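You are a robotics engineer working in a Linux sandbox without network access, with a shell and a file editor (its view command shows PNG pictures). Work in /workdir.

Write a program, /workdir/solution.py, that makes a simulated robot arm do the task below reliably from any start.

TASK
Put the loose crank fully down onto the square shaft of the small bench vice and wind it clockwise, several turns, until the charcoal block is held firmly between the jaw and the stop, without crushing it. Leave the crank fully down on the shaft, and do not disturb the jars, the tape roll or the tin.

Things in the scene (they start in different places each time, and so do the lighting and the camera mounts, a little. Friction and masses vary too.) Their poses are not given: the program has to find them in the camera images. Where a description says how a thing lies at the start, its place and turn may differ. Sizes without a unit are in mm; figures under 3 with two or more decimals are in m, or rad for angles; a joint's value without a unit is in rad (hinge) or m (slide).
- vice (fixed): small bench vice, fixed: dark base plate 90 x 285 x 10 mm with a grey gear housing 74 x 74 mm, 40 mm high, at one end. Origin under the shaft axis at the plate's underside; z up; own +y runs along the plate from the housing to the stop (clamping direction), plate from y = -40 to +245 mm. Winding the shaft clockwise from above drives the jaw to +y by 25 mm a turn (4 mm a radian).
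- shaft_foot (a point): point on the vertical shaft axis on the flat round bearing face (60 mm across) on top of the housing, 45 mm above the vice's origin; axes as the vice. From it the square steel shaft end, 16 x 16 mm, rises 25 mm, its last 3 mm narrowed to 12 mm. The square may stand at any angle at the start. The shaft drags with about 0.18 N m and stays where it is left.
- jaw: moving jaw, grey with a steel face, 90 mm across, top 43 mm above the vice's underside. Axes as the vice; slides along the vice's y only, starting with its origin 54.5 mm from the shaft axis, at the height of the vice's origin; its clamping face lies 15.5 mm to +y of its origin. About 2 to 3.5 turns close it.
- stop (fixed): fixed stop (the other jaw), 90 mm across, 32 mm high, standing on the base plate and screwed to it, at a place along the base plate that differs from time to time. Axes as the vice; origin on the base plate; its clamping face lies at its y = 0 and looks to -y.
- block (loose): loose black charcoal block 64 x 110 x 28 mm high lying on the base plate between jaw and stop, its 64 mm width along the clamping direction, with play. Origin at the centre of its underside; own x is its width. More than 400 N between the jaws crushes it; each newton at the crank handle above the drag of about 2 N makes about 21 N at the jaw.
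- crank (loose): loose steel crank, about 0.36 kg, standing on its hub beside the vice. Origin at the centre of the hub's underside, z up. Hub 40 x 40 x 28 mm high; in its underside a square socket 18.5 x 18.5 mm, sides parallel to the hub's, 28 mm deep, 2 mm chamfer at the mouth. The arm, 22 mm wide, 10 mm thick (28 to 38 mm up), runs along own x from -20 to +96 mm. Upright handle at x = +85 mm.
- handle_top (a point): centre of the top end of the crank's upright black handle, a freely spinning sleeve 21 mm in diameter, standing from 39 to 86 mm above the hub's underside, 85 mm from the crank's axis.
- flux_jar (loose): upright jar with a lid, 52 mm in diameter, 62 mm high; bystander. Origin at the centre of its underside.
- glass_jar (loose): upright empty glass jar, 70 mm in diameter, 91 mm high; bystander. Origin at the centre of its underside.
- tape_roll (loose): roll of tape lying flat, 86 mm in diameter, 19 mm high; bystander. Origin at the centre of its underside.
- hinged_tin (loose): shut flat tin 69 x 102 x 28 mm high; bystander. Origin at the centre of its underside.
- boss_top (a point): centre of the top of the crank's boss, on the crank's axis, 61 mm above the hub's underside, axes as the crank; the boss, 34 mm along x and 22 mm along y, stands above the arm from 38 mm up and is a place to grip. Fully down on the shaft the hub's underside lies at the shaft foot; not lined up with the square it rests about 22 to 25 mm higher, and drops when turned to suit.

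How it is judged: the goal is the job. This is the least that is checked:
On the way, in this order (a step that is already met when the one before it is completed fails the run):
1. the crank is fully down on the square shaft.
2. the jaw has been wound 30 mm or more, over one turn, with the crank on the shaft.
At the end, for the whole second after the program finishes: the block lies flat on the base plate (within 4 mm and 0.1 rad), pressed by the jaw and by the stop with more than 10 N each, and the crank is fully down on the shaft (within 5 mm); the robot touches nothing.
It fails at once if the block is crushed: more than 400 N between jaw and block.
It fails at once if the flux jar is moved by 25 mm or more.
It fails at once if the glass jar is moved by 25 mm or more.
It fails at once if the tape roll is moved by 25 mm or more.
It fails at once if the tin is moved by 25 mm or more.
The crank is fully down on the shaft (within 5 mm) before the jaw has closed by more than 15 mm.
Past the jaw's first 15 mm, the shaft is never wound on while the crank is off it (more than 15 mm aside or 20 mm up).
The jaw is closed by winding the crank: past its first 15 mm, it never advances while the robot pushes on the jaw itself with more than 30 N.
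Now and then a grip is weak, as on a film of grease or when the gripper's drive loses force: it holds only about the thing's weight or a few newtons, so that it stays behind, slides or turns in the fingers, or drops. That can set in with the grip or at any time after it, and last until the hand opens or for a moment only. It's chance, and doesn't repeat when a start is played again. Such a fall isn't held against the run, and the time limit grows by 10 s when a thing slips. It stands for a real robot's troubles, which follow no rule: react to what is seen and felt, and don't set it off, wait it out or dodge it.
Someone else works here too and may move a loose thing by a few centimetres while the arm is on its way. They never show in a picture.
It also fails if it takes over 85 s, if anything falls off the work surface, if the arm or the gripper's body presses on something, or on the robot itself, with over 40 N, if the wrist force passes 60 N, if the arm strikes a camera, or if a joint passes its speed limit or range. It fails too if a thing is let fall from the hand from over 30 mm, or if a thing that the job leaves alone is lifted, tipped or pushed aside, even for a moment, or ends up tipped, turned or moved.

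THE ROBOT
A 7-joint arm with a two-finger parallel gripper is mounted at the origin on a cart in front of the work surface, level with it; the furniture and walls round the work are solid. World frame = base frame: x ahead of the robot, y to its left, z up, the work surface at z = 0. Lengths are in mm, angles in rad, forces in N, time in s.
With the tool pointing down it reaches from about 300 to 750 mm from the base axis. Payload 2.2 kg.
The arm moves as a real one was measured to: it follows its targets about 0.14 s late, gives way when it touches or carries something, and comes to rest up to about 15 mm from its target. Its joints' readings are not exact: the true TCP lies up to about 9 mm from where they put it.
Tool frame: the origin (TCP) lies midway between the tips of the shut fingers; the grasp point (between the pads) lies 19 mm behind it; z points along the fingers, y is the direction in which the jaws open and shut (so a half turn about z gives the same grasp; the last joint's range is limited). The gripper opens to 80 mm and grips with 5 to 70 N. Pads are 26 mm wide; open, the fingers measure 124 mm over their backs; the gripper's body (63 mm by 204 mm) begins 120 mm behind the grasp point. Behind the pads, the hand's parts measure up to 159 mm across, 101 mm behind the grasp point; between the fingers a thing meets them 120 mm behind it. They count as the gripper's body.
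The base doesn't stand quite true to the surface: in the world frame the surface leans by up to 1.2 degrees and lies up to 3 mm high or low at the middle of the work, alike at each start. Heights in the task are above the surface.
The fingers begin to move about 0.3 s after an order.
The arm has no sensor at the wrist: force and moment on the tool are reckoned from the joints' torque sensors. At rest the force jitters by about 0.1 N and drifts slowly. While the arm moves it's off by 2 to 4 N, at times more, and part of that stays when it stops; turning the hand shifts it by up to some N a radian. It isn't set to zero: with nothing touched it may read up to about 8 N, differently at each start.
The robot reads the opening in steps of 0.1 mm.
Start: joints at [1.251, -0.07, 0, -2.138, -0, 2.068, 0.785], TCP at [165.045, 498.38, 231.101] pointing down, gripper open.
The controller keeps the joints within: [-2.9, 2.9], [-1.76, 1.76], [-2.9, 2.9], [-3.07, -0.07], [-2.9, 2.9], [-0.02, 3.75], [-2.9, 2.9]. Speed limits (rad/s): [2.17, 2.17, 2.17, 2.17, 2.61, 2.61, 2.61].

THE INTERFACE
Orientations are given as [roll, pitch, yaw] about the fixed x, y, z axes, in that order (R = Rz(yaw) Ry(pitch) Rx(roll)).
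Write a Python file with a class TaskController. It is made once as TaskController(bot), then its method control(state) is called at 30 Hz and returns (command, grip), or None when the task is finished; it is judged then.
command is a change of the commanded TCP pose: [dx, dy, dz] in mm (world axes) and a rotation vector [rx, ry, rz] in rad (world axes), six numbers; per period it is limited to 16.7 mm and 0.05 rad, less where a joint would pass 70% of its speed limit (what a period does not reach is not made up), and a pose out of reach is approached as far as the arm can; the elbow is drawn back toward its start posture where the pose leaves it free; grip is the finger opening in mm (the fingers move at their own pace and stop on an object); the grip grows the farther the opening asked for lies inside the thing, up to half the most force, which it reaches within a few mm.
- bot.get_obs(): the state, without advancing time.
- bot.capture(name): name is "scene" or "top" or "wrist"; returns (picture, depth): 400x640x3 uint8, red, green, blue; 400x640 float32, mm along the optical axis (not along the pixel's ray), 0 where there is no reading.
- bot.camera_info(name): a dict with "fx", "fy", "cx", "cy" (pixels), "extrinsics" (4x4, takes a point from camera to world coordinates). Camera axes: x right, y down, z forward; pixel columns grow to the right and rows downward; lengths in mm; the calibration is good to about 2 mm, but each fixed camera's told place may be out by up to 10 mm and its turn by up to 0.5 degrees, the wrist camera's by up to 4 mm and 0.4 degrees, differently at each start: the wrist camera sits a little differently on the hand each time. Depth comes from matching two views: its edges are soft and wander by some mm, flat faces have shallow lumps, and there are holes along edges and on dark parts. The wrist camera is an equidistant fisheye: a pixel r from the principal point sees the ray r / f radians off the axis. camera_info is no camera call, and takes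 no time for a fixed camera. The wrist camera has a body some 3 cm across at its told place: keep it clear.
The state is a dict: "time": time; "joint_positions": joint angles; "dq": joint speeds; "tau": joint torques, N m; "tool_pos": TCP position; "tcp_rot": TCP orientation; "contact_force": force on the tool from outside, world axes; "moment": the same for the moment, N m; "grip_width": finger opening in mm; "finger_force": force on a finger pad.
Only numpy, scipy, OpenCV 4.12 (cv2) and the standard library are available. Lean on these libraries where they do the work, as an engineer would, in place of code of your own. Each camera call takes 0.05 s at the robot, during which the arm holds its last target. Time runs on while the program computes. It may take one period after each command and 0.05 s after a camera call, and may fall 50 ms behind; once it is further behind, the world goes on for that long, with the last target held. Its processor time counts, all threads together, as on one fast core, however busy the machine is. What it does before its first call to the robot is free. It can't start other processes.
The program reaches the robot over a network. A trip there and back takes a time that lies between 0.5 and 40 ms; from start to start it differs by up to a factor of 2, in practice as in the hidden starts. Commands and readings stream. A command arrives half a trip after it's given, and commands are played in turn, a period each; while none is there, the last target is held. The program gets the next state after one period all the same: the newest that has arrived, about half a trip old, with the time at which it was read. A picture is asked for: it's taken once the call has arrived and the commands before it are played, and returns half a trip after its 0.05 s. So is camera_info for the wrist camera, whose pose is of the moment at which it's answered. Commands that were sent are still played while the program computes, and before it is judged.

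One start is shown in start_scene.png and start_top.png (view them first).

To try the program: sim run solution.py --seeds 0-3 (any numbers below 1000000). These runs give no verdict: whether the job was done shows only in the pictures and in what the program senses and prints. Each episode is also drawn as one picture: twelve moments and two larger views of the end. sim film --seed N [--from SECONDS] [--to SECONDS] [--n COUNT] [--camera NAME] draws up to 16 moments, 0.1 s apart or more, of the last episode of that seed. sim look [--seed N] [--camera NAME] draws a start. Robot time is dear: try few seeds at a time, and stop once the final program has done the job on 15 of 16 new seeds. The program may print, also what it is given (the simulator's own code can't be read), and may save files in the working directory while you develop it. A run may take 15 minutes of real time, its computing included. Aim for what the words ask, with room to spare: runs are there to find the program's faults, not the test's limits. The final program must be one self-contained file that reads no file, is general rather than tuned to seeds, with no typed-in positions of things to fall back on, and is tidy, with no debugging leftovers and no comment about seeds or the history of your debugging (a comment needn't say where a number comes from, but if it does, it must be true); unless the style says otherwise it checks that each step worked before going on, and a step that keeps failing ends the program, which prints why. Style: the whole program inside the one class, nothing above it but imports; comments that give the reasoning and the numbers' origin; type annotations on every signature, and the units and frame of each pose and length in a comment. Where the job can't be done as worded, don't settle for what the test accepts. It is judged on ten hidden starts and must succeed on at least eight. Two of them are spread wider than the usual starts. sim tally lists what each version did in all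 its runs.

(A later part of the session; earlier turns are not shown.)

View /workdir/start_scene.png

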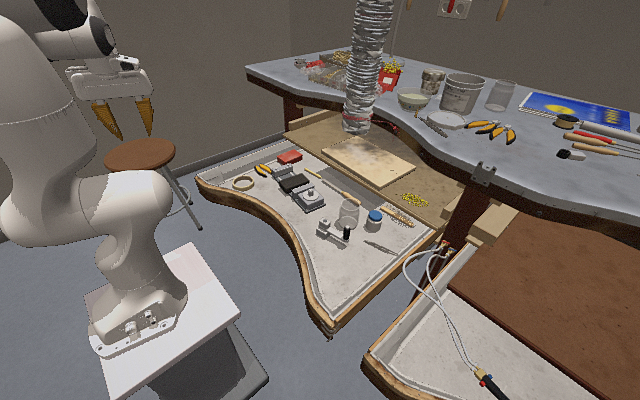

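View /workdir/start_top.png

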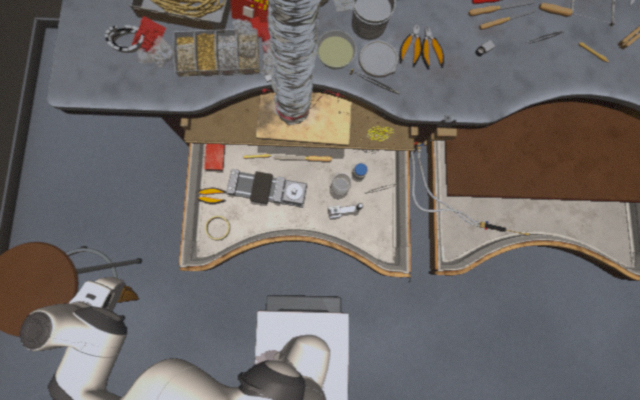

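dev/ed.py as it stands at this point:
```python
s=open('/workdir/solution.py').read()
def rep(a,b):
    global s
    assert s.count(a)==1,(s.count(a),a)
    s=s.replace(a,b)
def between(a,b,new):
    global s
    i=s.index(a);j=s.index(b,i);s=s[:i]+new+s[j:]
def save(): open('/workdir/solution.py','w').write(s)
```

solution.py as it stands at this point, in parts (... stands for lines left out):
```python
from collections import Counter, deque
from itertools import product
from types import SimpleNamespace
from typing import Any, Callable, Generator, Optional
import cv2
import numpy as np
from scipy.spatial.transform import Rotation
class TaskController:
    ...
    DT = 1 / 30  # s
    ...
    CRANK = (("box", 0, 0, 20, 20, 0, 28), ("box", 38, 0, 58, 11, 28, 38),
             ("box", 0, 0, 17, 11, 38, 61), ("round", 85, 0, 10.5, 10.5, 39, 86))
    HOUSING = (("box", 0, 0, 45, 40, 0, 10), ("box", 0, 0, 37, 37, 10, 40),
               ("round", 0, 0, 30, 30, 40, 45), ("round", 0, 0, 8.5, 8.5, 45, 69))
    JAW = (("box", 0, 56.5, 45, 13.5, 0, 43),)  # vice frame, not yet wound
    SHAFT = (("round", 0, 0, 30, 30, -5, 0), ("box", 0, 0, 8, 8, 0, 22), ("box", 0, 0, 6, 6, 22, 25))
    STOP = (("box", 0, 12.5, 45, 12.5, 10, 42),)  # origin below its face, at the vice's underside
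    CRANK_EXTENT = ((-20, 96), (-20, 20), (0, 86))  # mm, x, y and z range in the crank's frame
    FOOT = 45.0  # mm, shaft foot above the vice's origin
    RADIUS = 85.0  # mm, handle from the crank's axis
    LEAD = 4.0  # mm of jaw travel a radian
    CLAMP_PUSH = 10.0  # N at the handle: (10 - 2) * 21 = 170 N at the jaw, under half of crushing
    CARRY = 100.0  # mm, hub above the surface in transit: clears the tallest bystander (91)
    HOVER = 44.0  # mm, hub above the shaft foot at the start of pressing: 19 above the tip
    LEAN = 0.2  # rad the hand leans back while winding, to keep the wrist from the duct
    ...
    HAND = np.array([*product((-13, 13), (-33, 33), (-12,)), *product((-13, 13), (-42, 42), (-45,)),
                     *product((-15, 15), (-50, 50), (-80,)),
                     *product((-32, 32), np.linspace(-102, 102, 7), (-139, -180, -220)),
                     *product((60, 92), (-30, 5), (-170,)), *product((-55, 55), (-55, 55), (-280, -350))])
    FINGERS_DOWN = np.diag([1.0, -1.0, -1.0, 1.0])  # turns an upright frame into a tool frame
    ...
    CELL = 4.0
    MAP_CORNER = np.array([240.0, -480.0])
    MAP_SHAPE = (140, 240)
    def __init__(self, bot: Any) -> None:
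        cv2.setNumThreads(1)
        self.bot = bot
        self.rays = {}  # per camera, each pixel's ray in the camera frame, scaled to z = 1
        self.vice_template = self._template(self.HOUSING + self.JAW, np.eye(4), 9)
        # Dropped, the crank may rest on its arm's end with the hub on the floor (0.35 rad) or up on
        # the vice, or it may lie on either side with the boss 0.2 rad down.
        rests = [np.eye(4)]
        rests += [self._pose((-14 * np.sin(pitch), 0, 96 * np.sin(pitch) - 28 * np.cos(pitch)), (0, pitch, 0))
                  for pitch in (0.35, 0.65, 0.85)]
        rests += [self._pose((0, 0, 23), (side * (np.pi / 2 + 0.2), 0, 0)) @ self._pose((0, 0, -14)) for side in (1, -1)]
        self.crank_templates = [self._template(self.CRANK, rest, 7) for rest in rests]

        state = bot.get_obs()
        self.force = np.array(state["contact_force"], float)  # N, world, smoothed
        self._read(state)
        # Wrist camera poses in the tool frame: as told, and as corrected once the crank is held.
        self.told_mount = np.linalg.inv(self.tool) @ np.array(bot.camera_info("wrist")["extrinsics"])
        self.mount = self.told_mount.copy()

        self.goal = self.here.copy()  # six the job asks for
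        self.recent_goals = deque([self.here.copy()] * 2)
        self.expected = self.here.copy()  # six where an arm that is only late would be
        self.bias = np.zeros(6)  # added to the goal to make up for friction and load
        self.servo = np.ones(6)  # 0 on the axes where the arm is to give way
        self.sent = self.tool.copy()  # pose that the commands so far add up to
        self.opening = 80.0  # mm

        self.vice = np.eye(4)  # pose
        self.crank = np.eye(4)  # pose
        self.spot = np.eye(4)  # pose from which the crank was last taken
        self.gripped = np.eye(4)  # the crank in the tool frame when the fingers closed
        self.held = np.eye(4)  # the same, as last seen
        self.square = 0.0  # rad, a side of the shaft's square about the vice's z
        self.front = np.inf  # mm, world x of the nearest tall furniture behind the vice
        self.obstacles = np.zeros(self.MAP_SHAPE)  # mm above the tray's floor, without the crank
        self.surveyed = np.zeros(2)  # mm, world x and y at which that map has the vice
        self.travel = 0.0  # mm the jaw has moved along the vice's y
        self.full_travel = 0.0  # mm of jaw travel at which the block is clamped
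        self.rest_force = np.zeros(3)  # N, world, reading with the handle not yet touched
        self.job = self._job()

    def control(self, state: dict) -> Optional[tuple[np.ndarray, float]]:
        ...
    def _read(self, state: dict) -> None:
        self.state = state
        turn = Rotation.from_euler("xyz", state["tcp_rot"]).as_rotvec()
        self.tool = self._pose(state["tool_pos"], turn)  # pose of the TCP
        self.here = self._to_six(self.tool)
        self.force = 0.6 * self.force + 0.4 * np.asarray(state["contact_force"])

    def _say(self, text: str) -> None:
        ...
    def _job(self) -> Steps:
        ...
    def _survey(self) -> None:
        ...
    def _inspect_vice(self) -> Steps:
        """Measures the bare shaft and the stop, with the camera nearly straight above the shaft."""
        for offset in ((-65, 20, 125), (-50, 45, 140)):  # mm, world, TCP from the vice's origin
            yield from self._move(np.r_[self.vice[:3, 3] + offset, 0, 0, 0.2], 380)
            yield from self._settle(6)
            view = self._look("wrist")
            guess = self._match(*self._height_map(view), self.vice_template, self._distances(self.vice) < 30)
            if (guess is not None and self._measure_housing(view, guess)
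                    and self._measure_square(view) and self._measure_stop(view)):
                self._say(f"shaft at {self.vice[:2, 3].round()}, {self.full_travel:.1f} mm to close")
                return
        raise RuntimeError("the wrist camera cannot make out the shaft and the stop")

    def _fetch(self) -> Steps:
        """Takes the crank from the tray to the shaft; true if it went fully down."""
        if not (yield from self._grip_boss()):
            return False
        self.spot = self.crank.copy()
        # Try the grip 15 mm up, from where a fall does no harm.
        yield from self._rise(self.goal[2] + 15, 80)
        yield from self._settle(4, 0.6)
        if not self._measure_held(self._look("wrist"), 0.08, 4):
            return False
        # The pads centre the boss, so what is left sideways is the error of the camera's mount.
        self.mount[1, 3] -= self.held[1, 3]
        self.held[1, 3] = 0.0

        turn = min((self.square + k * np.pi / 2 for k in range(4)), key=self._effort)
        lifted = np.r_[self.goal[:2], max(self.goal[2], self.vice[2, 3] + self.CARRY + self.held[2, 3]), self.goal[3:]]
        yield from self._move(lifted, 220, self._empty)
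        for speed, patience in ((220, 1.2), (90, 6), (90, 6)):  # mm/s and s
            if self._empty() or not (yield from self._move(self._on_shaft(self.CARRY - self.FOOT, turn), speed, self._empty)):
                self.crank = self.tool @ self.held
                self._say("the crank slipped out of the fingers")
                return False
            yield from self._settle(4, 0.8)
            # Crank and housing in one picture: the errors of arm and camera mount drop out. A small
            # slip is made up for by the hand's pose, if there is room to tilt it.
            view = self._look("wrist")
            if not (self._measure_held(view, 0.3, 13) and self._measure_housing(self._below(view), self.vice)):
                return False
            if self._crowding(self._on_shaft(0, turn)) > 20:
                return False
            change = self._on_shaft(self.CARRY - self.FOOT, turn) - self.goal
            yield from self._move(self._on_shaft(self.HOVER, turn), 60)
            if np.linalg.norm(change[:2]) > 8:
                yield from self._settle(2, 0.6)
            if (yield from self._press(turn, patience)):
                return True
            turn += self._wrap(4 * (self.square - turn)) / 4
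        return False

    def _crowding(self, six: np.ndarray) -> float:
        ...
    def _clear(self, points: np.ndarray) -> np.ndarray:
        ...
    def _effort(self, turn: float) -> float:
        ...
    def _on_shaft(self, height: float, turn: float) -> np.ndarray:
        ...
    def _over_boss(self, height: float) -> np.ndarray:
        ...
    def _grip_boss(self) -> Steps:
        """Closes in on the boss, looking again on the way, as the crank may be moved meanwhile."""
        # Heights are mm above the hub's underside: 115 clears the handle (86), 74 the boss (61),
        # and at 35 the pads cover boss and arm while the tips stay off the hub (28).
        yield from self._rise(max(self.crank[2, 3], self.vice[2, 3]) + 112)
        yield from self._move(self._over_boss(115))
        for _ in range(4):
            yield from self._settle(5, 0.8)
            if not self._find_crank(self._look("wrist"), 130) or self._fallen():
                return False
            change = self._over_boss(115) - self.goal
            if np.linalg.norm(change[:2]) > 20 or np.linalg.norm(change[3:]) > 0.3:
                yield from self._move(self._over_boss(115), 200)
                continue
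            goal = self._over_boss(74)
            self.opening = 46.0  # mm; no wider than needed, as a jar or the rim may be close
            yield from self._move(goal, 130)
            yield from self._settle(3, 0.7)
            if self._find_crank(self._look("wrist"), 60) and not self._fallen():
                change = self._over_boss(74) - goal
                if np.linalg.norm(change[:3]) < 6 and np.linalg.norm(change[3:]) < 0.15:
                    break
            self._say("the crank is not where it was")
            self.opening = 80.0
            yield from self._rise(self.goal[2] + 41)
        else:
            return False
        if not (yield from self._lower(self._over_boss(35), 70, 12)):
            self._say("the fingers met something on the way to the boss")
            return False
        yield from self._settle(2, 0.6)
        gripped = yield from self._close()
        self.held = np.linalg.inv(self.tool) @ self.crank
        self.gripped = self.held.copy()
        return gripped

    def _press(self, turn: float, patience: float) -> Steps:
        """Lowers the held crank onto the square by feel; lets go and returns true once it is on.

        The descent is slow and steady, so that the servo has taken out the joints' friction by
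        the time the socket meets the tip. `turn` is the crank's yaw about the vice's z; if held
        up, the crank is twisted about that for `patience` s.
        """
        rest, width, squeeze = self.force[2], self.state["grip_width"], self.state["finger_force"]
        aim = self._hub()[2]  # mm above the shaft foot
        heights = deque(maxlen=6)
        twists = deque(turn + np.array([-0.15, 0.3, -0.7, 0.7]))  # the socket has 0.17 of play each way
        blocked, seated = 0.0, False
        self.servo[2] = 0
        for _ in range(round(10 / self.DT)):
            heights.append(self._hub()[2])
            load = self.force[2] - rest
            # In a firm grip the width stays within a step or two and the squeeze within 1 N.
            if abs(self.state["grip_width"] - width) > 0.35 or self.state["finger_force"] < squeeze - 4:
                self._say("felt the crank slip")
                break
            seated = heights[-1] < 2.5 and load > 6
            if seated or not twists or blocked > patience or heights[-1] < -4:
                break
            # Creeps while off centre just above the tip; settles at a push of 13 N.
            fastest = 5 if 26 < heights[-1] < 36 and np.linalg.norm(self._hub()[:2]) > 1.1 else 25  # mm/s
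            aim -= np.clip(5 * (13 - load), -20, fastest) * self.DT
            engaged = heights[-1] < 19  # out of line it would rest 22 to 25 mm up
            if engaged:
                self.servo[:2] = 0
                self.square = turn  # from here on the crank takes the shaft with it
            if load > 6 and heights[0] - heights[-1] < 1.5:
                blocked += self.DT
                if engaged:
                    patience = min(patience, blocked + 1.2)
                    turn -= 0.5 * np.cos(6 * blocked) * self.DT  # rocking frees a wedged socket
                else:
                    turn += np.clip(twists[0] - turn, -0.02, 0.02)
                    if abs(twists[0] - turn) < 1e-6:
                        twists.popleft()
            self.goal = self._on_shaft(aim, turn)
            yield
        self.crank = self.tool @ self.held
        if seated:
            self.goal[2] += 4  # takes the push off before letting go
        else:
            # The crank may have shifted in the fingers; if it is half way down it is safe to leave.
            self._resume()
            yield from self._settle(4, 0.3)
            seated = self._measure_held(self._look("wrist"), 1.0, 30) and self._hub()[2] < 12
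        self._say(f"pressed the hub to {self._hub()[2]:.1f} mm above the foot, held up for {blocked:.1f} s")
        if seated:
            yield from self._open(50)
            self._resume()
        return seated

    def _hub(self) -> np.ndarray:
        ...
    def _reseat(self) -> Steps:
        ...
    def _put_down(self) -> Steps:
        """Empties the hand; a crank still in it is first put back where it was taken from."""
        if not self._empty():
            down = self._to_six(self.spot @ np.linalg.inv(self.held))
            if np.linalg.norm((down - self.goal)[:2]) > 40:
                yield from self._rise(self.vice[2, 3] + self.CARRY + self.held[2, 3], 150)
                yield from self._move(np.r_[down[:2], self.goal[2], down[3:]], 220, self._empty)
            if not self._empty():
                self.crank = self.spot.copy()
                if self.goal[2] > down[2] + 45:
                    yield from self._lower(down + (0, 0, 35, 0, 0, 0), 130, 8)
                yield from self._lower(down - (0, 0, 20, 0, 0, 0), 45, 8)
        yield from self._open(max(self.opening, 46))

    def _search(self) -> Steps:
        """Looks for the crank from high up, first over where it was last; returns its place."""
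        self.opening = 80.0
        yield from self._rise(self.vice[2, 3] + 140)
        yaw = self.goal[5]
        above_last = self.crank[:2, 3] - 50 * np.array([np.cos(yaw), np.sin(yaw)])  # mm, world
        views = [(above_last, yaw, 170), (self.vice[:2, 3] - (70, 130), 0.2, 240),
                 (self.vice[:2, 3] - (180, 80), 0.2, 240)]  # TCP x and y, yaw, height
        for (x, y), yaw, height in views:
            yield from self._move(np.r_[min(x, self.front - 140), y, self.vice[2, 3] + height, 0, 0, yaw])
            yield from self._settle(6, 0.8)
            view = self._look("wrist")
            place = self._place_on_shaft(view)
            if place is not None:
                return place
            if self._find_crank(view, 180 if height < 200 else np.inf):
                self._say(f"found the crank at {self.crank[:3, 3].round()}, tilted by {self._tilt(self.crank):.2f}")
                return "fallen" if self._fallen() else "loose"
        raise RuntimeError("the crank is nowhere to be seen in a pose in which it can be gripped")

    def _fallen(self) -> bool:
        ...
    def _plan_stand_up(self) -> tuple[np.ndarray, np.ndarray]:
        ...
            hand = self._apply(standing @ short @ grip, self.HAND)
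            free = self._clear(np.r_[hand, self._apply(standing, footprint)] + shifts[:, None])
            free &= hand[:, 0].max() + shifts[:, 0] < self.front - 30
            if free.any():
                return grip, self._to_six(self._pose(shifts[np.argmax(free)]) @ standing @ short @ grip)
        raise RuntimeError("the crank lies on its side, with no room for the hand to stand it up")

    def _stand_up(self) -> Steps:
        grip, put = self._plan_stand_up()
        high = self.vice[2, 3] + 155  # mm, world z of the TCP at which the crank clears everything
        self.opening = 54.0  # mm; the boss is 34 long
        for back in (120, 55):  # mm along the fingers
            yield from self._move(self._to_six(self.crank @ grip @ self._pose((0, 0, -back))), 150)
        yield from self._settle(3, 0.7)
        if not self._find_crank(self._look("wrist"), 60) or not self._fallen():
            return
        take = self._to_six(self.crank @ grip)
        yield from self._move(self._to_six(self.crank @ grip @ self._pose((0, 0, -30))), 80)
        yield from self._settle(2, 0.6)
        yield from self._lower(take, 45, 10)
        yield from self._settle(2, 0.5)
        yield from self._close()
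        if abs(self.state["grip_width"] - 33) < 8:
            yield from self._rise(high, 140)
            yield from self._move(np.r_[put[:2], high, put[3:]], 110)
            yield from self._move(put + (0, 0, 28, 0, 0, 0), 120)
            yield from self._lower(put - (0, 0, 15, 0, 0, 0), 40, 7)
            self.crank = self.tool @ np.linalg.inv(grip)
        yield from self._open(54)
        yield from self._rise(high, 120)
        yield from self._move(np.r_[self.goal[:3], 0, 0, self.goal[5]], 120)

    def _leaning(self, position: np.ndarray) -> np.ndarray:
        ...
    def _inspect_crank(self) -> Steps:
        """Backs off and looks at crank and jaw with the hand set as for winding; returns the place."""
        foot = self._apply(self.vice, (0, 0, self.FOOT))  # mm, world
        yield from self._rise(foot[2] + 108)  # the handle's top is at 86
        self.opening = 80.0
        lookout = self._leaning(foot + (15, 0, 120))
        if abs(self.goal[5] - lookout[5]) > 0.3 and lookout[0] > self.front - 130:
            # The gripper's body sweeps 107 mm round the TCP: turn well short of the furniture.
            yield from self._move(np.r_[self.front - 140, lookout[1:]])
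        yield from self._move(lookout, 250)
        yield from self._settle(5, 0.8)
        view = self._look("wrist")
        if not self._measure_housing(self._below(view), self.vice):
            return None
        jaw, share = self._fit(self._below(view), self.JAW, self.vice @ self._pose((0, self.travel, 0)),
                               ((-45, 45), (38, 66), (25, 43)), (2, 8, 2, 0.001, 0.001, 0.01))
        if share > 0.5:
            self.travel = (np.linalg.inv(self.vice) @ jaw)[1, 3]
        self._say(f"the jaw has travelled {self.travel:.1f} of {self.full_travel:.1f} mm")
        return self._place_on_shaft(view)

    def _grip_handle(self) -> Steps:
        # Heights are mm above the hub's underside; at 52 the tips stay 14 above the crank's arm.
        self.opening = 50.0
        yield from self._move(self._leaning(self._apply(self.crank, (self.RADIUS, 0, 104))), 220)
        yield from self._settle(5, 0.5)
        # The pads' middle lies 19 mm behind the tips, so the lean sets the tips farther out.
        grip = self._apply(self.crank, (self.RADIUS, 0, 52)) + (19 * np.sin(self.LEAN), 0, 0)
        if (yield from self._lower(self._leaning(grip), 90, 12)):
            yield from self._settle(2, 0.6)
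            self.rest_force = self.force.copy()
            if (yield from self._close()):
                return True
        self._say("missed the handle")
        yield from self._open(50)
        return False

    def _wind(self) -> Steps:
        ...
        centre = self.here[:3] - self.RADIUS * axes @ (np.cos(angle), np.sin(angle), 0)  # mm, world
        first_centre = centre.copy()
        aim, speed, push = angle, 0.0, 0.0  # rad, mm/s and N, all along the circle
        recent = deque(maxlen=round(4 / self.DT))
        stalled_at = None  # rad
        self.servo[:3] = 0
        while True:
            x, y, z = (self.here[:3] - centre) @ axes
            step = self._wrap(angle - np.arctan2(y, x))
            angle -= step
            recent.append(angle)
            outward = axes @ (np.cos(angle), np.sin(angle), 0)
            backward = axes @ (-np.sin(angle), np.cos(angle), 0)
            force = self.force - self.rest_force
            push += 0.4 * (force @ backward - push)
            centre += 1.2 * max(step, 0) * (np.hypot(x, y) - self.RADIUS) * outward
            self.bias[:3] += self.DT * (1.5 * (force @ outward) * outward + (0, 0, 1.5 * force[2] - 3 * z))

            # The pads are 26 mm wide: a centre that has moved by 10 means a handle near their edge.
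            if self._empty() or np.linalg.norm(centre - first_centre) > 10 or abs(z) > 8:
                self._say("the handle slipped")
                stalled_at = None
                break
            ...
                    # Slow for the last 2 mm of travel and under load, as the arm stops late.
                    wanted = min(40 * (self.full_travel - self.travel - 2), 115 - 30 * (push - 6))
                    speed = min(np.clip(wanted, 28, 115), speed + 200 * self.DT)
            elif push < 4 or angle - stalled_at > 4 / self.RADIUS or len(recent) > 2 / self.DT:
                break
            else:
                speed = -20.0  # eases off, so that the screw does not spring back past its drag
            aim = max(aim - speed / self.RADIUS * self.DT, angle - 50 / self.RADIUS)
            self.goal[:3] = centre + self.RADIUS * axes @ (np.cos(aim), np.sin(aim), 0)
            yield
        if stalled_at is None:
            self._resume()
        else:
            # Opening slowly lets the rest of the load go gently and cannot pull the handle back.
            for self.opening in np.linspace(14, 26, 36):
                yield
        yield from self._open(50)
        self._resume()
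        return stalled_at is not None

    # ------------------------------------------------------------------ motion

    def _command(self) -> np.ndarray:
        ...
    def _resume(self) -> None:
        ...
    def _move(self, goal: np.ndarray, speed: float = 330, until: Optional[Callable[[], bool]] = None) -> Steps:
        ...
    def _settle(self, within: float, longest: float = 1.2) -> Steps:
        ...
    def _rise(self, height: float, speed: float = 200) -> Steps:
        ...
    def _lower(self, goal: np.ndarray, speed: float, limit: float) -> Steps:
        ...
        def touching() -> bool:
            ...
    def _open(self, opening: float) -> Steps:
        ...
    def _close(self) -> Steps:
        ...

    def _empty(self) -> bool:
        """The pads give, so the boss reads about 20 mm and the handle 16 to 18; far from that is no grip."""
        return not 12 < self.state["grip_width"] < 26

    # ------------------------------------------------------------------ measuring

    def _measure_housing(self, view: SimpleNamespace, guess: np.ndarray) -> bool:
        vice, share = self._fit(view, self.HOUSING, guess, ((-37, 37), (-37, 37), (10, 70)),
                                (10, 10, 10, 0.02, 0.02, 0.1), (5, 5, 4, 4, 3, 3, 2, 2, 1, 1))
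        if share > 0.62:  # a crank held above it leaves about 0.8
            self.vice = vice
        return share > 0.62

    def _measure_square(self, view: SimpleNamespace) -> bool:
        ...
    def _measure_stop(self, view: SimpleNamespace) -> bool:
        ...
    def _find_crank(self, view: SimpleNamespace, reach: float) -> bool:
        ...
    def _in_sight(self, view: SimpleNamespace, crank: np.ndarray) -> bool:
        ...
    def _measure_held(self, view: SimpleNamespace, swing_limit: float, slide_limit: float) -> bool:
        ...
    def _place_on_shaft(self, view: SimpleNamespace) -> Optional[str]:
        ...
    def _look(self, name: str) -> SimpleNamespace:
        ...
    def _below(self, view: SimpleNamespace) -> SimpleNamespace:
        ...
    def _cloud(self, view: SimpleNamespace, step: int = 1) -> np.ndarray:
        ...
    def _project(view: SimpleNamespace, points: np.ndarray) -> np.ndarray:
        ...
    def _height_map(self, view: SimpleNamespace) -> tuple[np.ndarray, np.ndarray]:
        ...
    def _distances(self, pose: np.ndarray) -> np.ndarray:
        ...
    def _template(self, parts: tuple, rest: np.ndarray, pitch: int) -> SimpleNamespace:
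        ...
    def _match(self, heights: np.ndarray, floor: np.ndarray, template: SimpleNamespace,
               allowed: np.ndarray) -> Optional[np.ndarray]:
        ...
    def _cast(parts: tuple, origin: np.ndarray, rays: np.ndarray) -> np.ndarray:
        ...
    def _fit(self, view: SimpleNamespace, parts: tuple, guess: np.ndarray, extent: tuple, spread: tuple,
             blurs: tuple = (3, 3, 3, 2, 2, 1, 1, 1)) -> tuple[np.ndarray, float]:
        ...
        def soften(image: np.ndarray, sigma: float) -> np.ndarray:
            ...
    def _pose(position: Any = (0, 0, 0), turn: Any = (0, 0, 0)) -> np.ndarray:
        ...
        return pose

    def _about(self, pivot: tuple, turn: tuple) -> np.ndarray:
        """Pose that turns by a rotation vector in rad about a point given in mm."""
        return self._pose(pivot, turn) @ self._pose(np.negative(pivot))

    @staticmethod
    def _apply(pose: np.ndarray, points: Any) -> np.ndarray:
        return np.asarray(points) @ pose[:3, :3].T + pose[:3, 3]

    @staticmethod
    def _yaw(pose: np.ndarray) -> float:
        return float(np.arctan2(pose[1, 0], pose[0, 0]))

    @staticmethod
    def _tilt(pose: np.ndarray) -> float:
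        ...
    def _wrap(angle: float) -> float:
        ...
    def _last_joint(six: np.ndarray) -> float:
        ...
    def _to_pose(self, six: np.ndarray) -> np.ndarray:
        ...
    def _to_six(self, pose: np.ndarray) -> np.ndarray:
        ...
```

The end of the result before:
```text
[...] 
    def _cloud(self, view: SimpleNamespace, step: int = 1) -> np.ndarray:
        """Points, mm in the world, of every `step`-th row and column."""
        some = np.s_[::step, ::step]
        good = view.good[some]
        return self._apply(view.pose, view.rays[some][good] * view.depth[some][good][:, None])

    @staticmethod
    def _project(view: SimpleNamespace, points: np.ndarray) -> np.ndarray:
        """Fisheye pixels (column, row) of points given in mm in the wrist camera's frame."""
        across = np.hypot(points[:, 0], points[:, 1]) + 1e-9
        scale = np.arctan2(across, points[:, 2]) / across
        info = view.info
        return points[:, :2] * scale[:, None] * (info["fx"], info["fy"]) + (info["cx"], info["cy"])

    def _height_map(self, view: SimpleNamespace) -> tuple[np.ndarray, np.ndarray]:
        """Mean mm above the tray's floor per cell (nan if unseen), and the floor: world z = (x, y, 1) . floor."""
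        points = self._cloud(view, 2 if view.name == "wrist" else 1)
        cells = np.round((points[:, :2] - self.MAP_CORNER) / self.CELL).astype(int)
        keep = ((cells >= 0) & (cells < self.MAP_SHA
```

```bash
cd /workdir; cat > dev/e8.py <<'E'
from ed import *
between('''        for offset in ((-65, 20, 125)''','''            yield from self._settle(6)
''','''        # With the hand square to the vice, the plate runs along the picture's long side.
        yaw = self._wrap(2 * self._yaw(self.vice)) / 2
        behind = 55 * np.array([np.cos(yaw), np.sin(yaw), 0])  # mm, world; the camera is 73 ahead of the TCP
        for above in ((0, 25, 125), (0, 60, 145)):  # mm, vice frame
            yield from self._move(np.r_[self._apply(self.vice, above) - behind, 0, 0, yaw], 380)
''')
between("        rests = [np.eye(4)]\n","        self.crank_templates =",'''        rests = [np.eye(4)]  # poses in a frame on the floor, below the hub's middle
        for pitch in (0.35, 0.65, 0.85):
            rests.append(self._pose((-14 * np.sin(pitch), 0, 96 * np.sin(pitch) - 28 * np.cos(pitch)), (0, pitch, 0)))
        for side in (1, -1):
            rests.append(self._pose((0, 0, 23), (side * (np.pi / 2 + 0.2), 0, 0)) @ self._pose((0, 0, -14)))
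''')
between("        lifted = np.r_[","                self.crank = self.tool @ self.held\n                self._say(\"the crank slipped out",'''        height = max(self.goal[2], self.vice[2, 3] + self.CARRY + self.held[2, 3])  # mm, world z of the TCP
        yield from self._move(np.r_[self.goal[:2], height, self.goal[3:]], 220, self._empty)
        for speed, patience in ((220, 1.2), (90, 6), (90, 6)):  # mm/s and s
            above = self._on_shaft(self.CARRY - self.FOOT, turn)  # six
            if self._empty() or not (yield from self._move(above, speed, self._empty)):
''')
rep("""            change = self._on_shaft(self.CARRY - self.FOOT, turn) - self.goal
""","""            change = self._on_shaft(self.CARRY - self.FOOT, turn) - above  # mm and rad, world
""")
rep("            turn += self._wrap(4 * (self.square - turn)) / 4\n","            turn += self._wrap(4 * (self.square - turn)) / 4  # the try may have turned the shaft\n")
rep('''true if it went fully down."""''','''true if it was left well down on it."""''')
rep("            change = self._over_boss(115) - self.goal\n","            change = self._over_boss(115) - self.goal  # mm and rad, world\n")
rep("            down = self._to_six(self.spot @ np.linalg.inv(self.held))\n","            down = self._to_six(self.spot @ np.linalg.inv(self.held))  # six; offsets below are mm, world\n")
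rep("                self.crank = self.spot.copy()\n","                # Quickly to just above, then on past the place until the surface is felt.\n                self.crank = self.spot.copy()\n")
rep("# TCP x and y, yaw, height","# TCP x and y (mm, world), yaw, mm above the tray")
rep('''    def _stand_up(self) -> Steps:
''','''    def _stand_up(self) -> Steps:
        """Sets a fallen crank back on its hub; the search that follows shows whether it stands."""
''')
rep('''        if abs(self.state["grip_width"] - 33) < 8:
''','''        if abs(self.state["grip_width"] - 33) < 8:  # on the boss's ends; offsets below are mm, world
''')
rep("        lookout = self._leaning(foot + (15, 0, 120))\n","        lookout = self._leaning(foot + (15, 0, 120))  # six from which the fingers hide none of the vice\n")
rep('''    def _grip_handle(self) -> Steps:
''','''    def _grip_handle(self) -> Steps:
        """Takes the handle from above, and notes the force reading just before touching it."""
''')
rep("+ (19 * np.sin(self.LEAN), 0, 0)\n","+ (19 * np.sin(self.LEAN), 0, 0)  # mm, world\n")
rep("            x, y, z = (self.here[:3] - centre) @ axes\n","            x, y, z = (self.here[:3] - centre) @ axes  # mm, the vice's axes\n")
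rep("            self.bias[:3] += self.DT * (1.5","            # Yields at 1.5 mm/s a newton, and is drawn back to its height so as not to lift the crank.\n            self.bias[:3] += self.DT * (1.5")
rep("            aim = max(aim - speed / self.RADIUS * self.DT, angle - 50 / self.RADIUS)\n","            # The command leads by about 33 mm at full speed; it may not run away from a stuck arm.\n            aim = max(aim - speed / self.RADIUS * self.DT, angle - 50 / self.RADIUS)\n")
rep('''            for self.opening in np.linspace(14, 26, 36):
                yield''','''            for opening in np.linspace(14, 26, 36):  # mm, over 1.2 s
                self.opening = float(opening)
                yield''')
rep('''guess: np.ndarray) -> bool:
        vice, share''','''guess: np.ndarray) -> bool:
        """Updates the vice's pose, starting from the pose `guess`."""
        vice, share''')
rep("        self.force = 0.6 * self.force","        # Smoothed over about two periods, against the jitter while the arm moves.\n        self.force = 0.6 * self.force")
rep("        rest, width, squeeze = self.force[2], self.state[\"grip_width\"], self.state[\"finger_force\"]\n","        rest, width, squeeze = self.force[2], self.state[\"grip_width\"], self.state[\"finger_force\"]  # N, mm, N\n")
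rep('''    def _apply(pose: np.ndarray, points: Any) -> np.ndarray:
''','''    def _apply(pose: np.ndarray, points: Any) -> np.ndarray:
        """Takes points, in mm, from a pose's own frame to the frame it is given in."""
''')
save()
E
python3 dev/e8.py; awk 'length>120{print FNR": "length}' solution.py; grep -n "dbg\|trace\|seed" solution.py; sim run solution.py --seeds 100-107 | grep -v drawn
```

```text
seed 100: ran (47.83 s, 1.19 s of it while the program computed)
  peaks (forces smoothed over 0.04 s; joint_speed as a share of its limit): {'wrist_N': 11.04, 'joint_speed': 0.58}
  printed:
      3.2 s  shaft at [614.  40.], 71.8 mm to close
     18.7 s  pressed the hub to 0.1 mm above the foot, held up for 0.0 s
     22.0 s  the jaw has travelled -0.6 of 71.8 mm
     22.0 s  the crank is on the shaft, 0.2 mm above the foot
     42.3 s  clamped with 10.0 N at the handle after 72.8 mm
     46.4 s  the jaw has travelled 71.2 of 71.8 mm
     46.4 s  the crank is on the shaft, 0.4 mm above the foot
     46.4 s  done: the block is clamped and the crank is down on the shaft
seed 101: ran (53.63 s, 0.62 s of it while the program computed)
  peaks (forces smoothed over 0.04 s; joint_speed as a share of its limit): {'wrist_N': 10.71, 'joint_speed': 0.51}
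  printed:
      2.8 s  shaft at [554.  45.], 81.4 mm to close
     16.4 s  pressed the hub to 21.8 mm above the foot, held up for 1.2 s
     20.6 s  pressed the hub to 0.2 mm above the foot, held up for 0.0 s
     25.0 s  the jaw has travelled -0.3 of 81.4 mm
     25.0 s  the crank is on the shaft, 0.6 mm above the foot
     47.5 s  clamped with 10.2 N at the handle after 82.9 mm
     52.2 s  the jaw has travelled 81.2 of 81.4 mm
     52.2 s  the crank is on the shaft, 0.5 mm above the foot
     52.2 s  done: the block is clamped and the crank is down on the shaft
seed 102: ran (47.53 s, 0.67 s of it while the program computed)
  peaks (forces smoothed over 0.04 s; joint_speed as a share of its limit): {'wrist_N': 10.58, 'joint_speed': 0.51}; upsets: ['crank was moved 26 mm at 2.0 s']
  printed:
      3.7 s  shaft at [610. -88.], 67.8 mm to close
     16.8 s  pressed the hub to -0.5 mm above the foot, held up for 0.0 s
     21.4 s  the jaw has travelled -0.9 of 67.8 mm
     21.4 s  the crank is on the shaft, 0.1 mm above the foot
     41.3 s  clamped with 10.1 N at the handle after 69.0 mm
     46.1 s  the jaw has travelled 67.8 of 67.8 mm
     46.1 s  the crank is on the shaft, 0.2 mm above the foot
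     46.1 s  done: the block is clamped and the crank is down on the shaft
seed 103: ran (49.78 s, 0.94 s of it while the program computed)
  peaks (forces smoothed over 0.04 s; joint_speed as a share of its limit): {'wrist_N': 12.83, 'joint_speed': 0.6}; upsets: ['crank was moved 18 mm at 3.7 s']
  printed:
      2.8 s  shaft at [537.  15.], 58.8 mm to close
     18.2 s  pressed the hub to 21.7 mm above the foot, held up for 1.2 s
     22.8 s  pressed the hub to 0.1 mm above the foot, held up for 0.0 s
     25.8 s  the jaw has travelled -0.6 of 58.8 mm
     25.8 s  the crank is on the shaft, 0.4 mm above the foot
     44.0 s  clamped with 10.1 N at the handle after 59.6 mm
     48.3 s  the jaw has travelled 58.2 of 58.8 mm
     48.3 s  the crank is on the shaft, 0.1 mm above the foot
     48.3 s  done: the block is clamped and the crank is down on the shaft
seed 104: ran (54.59 s, 0.64 s of it while the program computed)
  peaks (forces smoothed over 0.04 s; joint_speed as a share of its limit): {'wrist_N': 13.35, 'joint_speed': 0.52}
  printed:
      2.9 s  shaft at [547. -26.], 75.3 mm to close
     17.2 s  pressed the hub to 21.5 mm above the foot, held up for 1.2 s
     21.8 s  pressed the hub to 0.1 mm above the foot, held up for 0.0 s
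     26.6 s  the jaw has travelled -1.1 of 75.3 mm
     26.6 s  the crank is on the shaft, 0.6 mm above the foot
     48.1 s  clamped with 10.2 N at the handle after 76.6 mm
     53.1 s  the jaw has travelled 75.4 of 75.3 mm
     53.1 s  the crank is on the shaft, 0.3 mm above the foot
     53.1 s  done: the block is clamped and the crank is down on the shaft
seed 105: ran (43.16 s, 0.55 s of it while the program computed)
  peaks (forces smoothed over 0.04 s; joint_speed as a share of its limit): {'wrist_N': 12.48, 'joint_speed': 0.57}; upsets: ['crank was moved 29 mm at 3.6 s']
  printed:
      2.8 s  shaft at [565.  44.], 61.9 mm to close
     15.2 s  pressed the hub to 0.3 mm above the foot, held up for 0.0 s
     18.1 s  the jaw has travelled -0.6 of 61.9 mm
     18.1 s  the crank is on the shaft, 0.3 mm above the foot
     36.7 s  clamped with 10.1 N at the handle after 62.5 mm
     41.7 s  the jaw has travelled 61.1 of 61.9 mm
     41.7 s  the crank is on the shaft, 0.1 mm above the foot
     41.7 s  done: the block is clamped and the crank is down on the shaft
seed 106: ran (44.21 s, 0.92 s of it while the program computed)
  peaks (forces smoothed over 0.04 s; joint_speed as a share of its limit): {'wrist_N': 13.75, 'joint_speed': 0.5}
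  printed:
      2.9 s  shaft at [589.  15.], 59.1 mm to close
     16.0 s  pressed the hub to 0.0 mm above the foot, held up for 0.0 s
     19.8 s  the jaw has travelled -1.1 of 59.1 mm
     19.8 s  the crank is on the shaft, 0.0 mm above the foot
     37.9 s  clamped with 10.4 N at the handle after 60.3 mm
     42.8 s  the jaw has travelled 58.3 of 59.1 mm
     42.8 s  the crank is on the shaft, 0.3 mm above the foot
     42.8 s  done: the block is clamped and the crank is down on the shaft
seed 107: ran (42.62 s, 0.67 s of it while the program computed)
  peaks (forces smoothed over 0.04 s; joint_speed as a share of its limit): {'wrist_N': 10.15, 'joint_speed': 0.58}
  printed:
      3.5 s  shaft at [ 568. -106.], 59.9 mm to close
     16.2 s  pressed the hub to -0.0 mm above the foot, held up for 0.0 s
     19.1 s  the jaw has travelled -1.0 of 59.9 mm
     19.1 s  the crank is on the shaft, 0.3 mm above the foot
     36.9 s  clamped with 10.1 N at the handle after 60.4 mm
     41.2 s  the jaw has travelled 59.6 of 59.9 mm
     41.2 s  the crank is on the shaft, 0.2 mm above the foot
     41.2 s  done: the block is clamped and the crank is down on the shaft
8 run
```

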